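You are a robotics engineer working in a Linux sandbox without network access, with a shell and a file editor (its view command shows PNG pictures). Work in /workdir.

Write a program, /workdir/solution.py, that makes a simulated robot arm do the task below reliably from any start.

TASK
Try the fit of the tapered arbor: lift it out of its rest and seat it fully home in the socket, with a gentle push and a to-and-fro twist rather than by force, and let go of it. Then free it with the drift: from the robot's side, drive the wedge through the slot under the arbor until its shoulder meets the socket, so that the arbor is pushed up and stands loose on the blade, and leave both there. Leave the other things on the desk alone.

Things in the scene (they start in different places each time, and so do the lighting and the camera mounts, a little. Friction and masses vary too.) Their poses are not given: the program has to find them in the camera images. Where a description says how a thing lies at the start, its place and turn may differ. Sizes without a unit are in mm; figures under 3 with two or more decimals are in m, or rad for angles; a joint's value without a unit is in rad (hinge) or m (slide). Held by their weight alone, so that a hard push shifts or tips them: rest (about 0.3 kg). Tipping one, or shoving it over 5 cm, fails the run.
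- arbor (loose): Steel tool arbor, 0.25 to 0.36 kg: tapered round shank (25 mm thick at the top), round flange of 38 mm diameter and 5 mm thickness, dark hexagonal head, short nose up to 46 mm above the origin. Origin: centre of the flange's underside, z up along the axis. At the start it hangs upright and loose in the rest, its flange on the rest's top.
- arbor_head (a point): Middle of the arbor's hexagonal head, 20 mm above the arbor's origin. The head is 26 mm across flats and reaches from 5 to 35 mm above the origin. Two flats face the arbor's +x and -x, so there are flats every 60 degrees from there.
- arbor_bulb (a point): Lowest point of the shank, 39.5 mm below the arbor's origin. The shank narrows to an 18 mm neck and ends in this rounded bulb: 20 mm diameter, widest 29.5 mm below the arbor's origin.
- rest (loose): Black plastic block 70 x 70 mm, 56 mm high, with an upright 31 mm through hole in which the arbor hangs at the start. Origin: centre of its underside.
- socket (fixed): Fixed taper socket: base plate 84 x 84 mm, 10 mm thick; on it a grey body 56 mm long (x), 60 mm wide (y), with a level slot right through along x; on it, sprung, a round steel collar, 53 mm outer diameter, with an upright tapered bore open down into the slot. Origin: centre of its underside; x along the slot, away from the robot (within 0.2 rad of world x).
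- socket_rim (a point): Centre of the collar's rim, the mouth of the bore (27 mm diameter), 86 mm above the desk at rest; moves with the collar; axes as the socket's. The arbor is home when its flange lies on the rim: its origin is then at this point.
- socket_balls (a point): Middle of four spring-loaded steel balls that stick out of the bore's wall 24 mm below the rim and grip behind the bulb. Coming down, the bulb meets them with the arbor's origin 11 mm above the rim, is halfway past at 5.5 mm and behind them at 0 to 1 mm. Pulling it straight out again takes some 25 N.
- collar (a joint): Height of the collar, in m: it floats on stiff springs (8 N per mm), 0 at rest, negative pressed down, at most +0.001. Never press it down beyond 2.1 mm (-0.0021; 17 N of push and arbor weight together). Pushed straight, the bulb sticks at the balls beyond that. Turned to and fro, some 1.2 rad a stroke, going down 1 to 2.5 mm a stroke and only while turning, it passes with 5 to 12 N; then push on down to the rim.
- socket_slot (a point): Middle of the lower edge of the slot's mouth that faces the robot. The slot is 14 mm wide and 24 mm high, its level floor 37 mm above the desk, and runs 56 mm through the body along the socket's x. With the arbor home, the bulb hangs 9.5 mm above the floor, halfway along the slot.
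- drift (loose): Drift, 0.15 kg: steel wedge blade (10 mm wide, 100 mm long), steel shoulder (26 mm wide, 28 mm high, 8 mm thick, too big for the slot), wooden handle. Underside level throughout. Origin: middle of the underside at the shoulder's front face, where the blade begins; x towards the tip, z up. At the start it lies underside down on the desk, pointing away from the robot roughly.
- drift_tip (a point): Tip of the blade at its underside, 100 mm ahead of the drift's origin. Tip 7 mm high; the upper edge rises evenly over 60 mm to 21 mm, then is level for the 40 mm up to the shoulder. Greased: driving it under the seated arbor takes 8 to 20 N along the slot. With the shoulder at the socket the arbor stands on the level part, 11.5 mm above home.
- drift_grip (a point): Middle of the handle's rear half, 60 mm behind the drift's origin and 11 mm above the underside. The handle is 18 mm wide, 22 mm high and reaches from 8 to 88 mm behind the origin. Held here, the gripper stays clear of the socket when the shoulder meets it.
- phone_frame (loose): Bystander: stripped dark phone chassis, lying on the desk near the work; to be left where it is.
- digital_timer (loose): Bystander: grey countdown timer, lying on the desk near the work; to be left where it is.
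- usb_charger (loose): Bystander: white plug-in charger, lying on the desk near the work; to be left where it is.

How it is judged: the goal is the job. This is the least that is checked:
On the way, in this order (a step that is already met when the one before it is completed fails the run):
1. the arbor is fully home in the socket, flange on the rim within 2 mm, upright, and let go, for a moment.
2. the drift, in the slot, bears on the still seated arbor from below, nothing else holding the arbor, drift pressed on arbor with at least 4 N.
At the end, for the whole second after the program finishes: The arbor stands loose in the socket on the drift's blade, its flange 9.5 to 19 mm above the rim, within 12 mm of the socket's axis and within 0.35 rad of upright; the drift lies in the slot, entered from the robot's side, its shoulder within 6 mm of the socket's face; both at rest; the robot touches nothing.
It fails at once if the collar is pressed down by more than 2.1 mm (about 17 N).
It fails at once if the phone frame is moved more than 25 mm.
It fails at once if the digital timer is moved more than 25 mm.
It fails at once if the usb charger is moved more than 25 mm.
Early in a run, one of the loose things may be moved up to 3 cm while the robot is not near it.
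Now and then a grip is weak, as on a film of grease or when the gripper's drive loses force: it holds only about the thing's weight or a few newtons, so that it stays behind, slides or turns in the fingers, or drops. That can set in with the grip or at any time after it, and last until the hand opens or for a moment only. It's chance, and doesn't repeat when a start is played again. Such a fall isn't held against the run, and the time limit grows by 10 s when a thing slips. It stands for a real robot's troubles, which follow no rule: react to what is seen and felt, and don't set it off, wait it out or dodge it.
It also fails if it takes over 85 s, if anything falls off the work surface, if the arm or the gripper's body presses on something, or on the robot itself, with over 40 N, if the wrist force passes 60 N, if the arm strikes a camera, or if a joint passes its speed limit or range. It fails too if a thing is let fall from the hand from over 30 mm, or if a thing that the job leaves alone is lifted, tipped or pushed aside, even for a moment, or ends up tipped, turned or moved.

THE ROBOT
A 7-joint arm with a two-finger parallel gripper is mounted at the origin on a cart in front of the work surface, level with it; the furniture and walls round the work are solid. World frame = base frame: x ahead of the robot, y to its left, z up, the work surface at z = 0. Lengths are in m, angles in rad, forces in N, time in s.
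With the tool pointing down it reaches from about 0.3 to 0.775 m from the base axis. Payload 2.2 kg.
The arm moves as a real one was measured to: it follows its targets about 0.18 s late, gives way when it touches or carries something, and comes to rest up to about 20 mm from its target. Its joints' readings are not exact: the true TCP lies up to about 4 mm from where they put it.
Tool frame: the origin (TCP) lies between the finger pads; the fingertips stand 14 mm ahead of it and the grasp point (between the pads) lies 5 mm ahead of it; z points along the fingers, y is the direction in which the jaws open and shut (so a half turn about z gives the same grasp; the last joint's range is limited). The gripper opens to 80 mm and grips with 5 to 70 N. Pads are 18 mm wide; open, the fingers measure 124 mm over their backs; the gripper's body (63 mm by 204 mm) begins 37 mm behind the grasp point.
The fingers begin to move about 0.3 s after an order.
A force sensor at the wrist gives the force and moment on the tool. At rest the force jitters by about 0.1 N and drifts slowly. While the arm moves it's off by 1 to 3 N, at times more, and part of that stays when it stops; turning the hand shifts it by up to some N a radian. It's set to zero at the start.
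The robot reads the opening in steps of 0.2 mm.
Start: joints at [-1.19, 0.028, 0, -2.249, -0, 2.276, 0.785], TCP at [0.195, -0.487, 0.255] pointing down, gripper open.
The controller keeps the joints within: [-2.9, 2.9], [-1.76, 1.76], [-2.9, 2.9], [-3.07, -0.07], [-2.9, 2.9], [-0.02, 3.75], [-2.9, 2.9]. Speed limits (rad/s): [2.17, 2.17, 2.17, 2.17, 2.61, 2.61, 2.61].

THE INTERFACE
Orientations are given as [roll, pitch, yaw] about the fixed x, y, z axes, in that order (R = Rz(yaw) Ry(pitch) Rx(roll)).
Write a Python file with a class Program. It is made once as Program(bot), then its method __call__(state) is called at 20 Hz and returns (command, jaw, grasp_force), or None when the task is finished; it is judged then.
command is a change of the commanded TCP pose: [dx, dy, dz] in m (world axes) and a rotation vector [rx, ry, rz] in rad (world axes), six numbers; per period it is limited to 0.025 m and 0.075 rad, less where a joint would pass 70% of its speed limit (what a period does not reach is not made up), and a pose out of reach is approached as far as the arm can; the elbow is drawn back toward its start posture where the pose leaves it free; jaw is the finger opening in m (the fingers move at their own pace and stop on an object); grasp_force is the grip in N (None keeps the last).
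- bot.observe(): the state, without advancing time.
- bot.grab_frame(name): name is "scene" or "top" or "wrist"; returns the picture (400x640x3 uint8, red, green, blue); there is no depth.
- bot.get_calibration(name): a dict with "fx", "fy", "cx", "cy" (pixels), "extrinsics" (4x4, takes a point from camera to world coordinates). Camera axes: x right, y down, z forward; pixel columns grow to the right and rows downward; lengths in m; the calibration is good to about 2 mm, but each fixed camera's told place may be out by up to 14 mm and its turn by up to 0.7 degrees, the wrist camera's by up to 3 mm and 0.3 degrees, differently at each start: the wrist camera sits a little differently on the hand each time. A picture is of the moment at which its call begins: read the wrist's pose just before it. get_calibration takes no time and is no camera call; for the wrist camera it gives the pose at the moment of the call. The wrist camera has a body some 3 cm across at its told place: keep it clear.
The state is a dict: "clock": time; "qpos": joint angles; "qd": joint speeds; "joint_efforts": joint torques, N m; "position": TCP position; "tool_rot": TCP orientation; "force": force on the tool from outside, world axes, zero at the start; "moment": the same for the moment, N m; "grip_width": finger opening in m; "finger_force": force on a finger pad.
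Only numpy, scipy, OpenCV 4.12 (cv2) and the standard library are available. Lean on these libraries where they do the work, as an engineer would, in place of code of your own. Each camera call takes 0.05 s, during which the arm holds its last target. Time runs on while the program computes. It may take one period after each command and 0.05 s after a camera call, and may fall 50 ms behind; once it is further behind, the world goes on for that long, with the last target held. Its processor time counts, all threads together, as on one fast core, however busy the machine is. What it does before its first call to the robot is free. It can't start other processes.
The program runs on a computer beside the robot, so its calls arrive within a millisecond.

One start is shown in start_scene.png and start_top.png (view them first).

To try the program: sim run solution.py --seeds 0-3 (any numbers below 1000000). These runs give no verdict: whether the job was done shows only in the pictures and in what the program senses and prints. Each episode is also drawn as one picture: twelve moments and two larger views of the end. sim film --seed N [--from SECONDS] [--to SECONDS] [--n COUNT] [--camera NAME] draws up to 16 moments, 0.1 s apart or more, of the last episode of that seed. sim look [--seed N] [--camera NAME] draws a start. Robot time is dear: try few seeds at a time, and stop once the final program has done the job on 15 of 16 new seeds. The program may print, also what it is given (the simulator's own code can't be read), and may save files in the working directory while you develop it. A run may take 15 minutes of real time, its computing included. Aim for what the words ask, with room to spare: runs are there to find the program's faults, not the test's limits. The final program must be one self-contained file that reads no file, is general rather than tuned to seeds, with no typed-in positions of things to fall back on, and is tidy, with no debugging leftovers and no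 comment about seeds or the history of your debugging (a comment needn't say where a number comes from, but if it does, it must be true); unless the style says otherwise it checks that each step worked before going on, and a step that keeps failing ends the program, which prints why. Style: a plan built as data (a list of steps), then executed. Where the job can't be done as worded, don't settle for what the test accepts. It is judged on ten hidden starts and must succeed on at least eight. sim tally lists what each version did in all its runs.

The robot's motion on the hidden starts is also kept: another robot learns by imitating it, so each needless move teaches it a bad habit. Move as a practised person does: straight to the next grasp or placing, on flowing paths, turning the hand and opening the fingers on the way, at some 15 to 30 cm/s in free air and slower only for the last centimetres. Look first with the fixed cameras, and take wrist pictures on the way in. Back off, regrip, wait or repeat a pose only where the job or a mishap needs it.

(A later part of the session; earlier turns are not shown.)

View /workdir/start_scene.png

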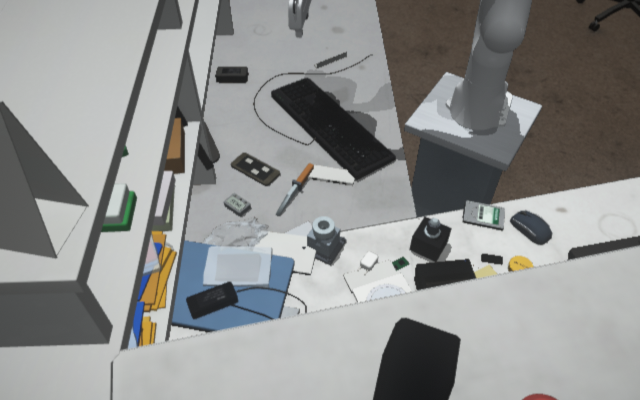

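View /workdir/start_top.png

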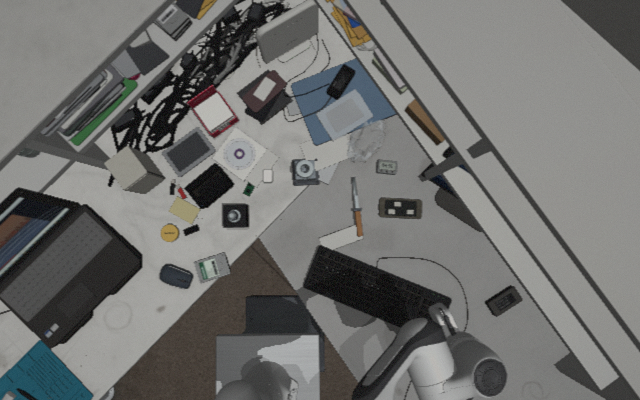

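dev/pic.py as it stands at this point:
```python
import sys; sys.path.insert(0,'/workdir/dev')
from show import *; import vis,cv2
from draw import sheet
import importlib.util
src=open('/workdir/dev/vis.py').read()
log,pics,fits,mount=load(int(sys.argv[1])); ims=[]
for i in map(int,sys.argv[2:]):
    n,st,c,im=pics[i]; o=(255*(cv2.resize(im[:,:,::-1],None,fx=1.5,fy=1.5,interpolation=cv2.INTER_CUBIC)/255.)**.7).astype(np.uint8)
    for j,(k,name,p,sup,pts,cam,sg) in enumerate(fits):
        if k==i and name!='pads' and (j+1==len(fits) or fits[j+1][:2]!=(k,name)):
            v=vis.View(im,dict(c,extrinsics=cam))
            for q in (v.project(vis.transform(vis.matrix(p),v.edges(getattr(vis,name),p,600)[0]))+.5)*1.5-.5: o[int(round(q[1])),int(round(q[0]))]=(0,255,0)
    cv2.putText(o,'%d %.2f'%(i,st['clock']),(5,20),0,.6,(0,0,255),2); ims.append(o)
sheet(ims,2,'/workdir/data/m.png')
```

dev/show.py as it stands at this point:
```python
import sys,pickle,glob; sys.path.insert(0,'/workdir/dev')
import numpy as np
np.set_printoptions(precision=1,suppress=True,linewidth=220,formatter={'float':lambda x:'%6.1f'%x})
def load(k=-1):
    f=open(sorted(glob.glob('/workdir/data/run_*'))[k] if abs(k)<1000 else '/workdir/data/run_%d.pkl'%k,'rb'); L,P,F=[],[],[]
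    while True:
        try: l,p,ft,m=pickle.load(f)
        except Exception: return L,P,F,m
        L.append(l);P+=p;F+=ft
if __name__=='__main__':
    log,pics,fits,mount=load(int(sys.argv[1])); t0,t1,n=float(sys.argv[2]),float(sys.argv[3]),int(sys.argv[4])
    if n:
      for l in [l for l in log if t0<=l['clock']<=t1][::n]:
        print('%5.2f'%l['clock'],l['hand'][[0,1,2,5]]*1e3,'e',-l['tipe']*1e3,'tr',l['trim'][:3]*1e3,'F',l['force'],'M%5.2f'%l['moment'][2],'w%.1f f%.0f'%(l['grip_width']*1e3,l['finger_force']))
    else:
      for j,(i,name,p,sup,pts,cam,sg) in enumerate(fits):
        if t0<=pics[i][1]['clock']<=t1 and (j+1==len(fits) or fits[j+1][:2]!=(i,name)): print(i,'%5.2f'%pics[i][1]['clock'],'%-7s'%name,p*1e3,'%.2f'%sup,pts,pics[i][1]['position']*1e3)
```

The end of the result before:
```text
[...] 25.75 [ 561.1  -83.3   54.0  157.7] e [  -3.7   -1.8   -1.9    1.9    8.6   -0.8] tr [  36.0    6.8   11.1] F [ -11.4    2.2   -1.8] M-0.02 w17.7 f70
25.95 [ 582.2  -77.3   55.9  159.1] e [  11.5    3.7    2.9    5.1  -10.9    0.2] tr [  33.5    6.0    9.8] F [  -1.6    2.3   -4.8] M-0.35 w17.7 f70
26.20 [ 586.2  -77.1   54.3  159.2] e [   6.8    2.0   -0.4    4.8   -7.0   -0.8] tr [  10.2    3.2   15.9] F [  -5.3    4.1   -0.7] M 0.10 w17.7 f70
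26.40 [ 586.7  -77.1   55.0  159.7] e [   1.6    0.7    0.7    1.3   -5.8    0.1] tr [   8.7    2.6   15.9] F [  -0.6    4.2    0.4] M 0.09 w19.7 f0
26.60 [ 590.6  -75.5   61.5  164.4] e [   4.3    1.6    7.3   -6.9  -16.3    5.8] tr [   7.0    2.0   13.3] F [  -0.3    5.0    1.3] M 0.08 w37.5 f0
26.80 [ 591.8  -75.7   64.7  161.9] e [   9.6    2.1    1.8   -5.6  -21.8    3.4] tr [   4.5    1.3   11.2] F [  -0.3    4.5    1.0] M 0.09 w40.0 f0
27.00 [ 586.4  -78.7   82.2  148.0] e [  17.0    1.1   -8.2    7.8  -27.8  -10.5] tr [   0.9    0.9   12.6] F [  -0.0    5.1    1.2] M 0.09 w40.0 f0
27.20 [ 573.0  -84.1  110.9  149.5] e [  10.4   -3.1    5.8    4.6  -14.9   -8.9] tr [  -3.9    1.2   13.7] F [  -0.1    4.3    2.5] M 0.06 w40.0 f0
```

View /workdir/pics/film_6_1.png

```bash
cd /workdir; python3 dev/pic.py -1 25 39 46 53 54 52; python3 dev/show.py -1 25.5 26.7 1
```

View /workdir/data/m.png

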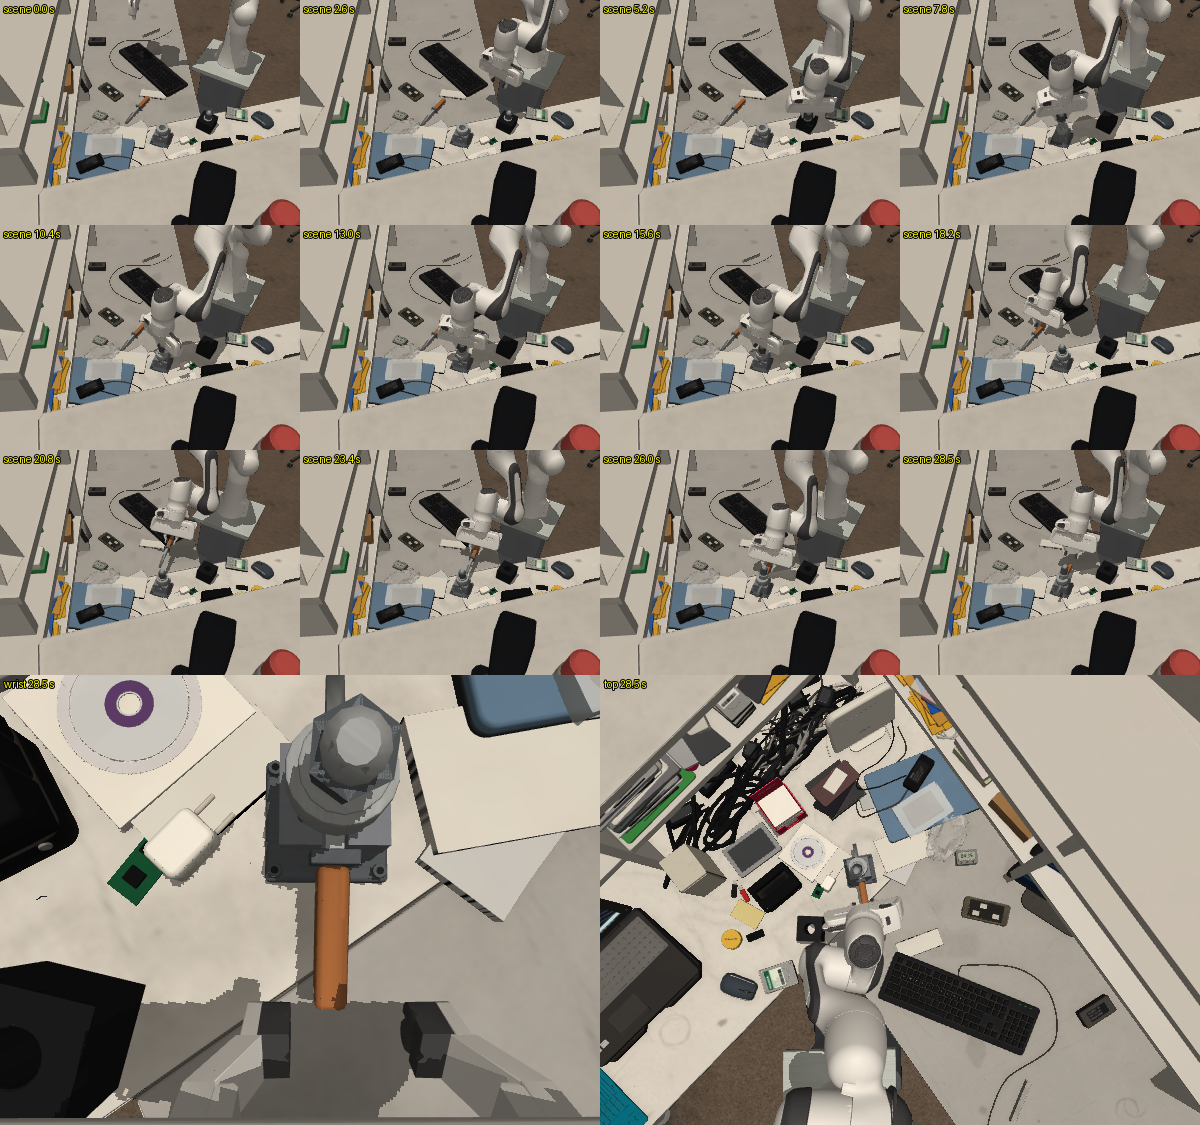

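```text
25.50 [ 545.8  -86.4   53.6  159.4] e [ -12.4   -3.8   -3.9   -1.4   19.7    1.1] tr [  31.7    5.5    9.6] F [ -17.4    1.7    0.3] M 0.08 w17.7 f70
25.55 [ 548.3  -85.9   53.7  159.0] e [ -11.0   -3.5   -3.6   -0.9   18.2    0.7] tr [  33.1    5.9   10.1] F [ -16.5    1.3    0.0] M 0.05 w17.7 f70
25.60 [ 551.2  -85.3   53.8  158.6] e [  -9.3   -3.2   -3.2   -0.2   16.3    0.3] tr [  34.2    6.2   10.5] F [ -16.1    1.7    0.4] M 0.03 w17.7 f70
25.70 [ 557.7  -84.1   53.8  157.8] e [  -5.5   -2.3   -2.5    1.3   11.9   -0.6] tr [  35.5    6.7   11.0] F [ -13.3    1.7   -0.8] M-0.01 w17.7 f70
25.75 [ 561.1  -83.3   54.0  157.7] e [  -3.7   -1.8   -1.9    1.9    8.6   -0.8] tr [  36.0    6.8   11.1] F [ -11.4    2.2   -1.8] M-0.02 w17.7 f70
25.80 [ 565.1  -82.3   54.3  157.8] e [  -1.1   -1.0   -1.0    2.5    4.6   -0.8] tr [  36.1    6.9   11.1] F [  -8.8    2.7   -2.9] M-0.03 w17.7 f70
25.85 [ 570.5  -80.9   55.1  158.5] e [   3.9    0.5    0.7    2.9   -1.2   -0.1] tr [  35.7    6.8   10.8] F [  -5.1    2.9   -3.7] M-0.08 w17.7 f70
25.90 [ 576.6  -78.9   55.8  159.8] e [   7.9    2.3    2.2    3.7   -7.2    1.0] tr [  34.8    6.5   10.3] F [  -1.3    4.3   -4.6] M-0.03 w17.7 f70
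25.95 [ 582.2  -77.3   55.9  159.1] e [  11.5    3.7    2.9    5.1  -10.9    0.2] tr [  33.5    6.0    9.8] F [  -1.6    2.3   -4.8] M-0.35 w17.7 f70
26.05 [ 586.3  -77.1   54.0  158.5] e [  11.1    2.7   -0.6    5.5   -8.2   -1.0] tr [  13.0    3.9   15.7] F [ -11.8    3.9    3.9] M 0.29 w17.5 f70
26.10 [ 586.3  -77.1   54.0  158.9] e [   8.9    2.3   -0.7    5.2   -7.4   -0.8] tr [  11.9    3.7   15.8] F [ -13.0    3.4    5.0] M 0.20 w17.7 f70
26.15 [ 586.3  -77.1   54.0  159.0] e [   7.4    2.1   -0.7    5.2   -7.0   -1.0] tr [  11.0    3.4   15.9] F [ -12.5    3.7    4.3] M 0.24 w17.7 f70
26.20 [ 586.2  -77.1   54.3  159.2] e [   6.8    2.0   -0.4    4.8   -7.0   -0.8] tr [  10.2    3.2   15.9] F [  -5.3    4.1   -0.7] M 0.10 w17.7 f70
26.25 [ 586.2  -77.1   54.5  159.4] e [   4.9    1.6   -0.2    4.4   -6.5   -0.8] tr [   9.6    3.0   16.0] F [  -3.6    4.2   -2.3] M 0.09 w17.7 f70
26.30 [ 586.2  -77.2   54.5  159.3] e [   3.4    1.3   -0.1    3.9   -5.6   -0.7] tr [   9.2    2.8   16.0] F [  -3.6    4.1   -2.2] M 0.07 w17.7 f70
26.35 [ 586.2  -77.1   54.5  159.3] e [   2.1    0.9   -0.0    3.1   -4.7   -0.5] tr [   8.9    2.7   16.0] F [  -3.4    4.1   -2.2] M 0.07 w17.7 f70
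26.40 [ 586.7  -77.1   55.0  159.7] e [   1.6    0.7    0.7    1.3   -5.8    0.1] tr [   8.7    2.6   15.9] F [  -0.6    4.2    0.4] M 0.09 w19.7 f0
26.45 [ 588.0  -76.8   56.9  160.9] e [   2.3    0.7    2.6   -1.8  -10.2    1.7] tr [   8.4    2.5   15.6] F [  -0.6    4.6    1.0] M 0.08 w23.8 f0
26.50 [ 589.2  -76.4   58.7  162.5] e [   3.1    1.0    4.6   -4.2  -13.2    3.6] tr [   8.0    2.4   15.0] F [  -0.2    4.8    0.7] M 0.07 w28.4 f0
26.55 [ 590.0  -75.9   60.3  163.7] e [   3.7    1.3    6.2   -5.8  -15.0    5.0] tr [   7.6    2.2   14.2] F [  -0.5    4.4    1.2] M 0.08 w33.4 f0
26.60 [ 590.6  -75.5   61.5  164.4] e [   4.3    1.6    7.3   -6.9  -16.3    5.8] tr [   7.0    2.0   13.3] F [  -0.3    5.0    1.3] M 0.08 w37.5 f0
26.65 [ 590.9  -75.3   62.2  164.6] e [   4.9    1.8    7.5   -7.4  -17.3    6.2] tr [   6.5    1.8   12.4] F [  -0.3    4.7    1.7] M 0.09 w39.0 f0
26.70 [ 591.2  -75.3   62.7  164.5] e [   5.8    2.0    6.6   -7.4  -18.1    6.0] tr [   5.9    1.6   11.7] F [  -0.6    4.8    1.4] M 0.09 w39.7 f0
```

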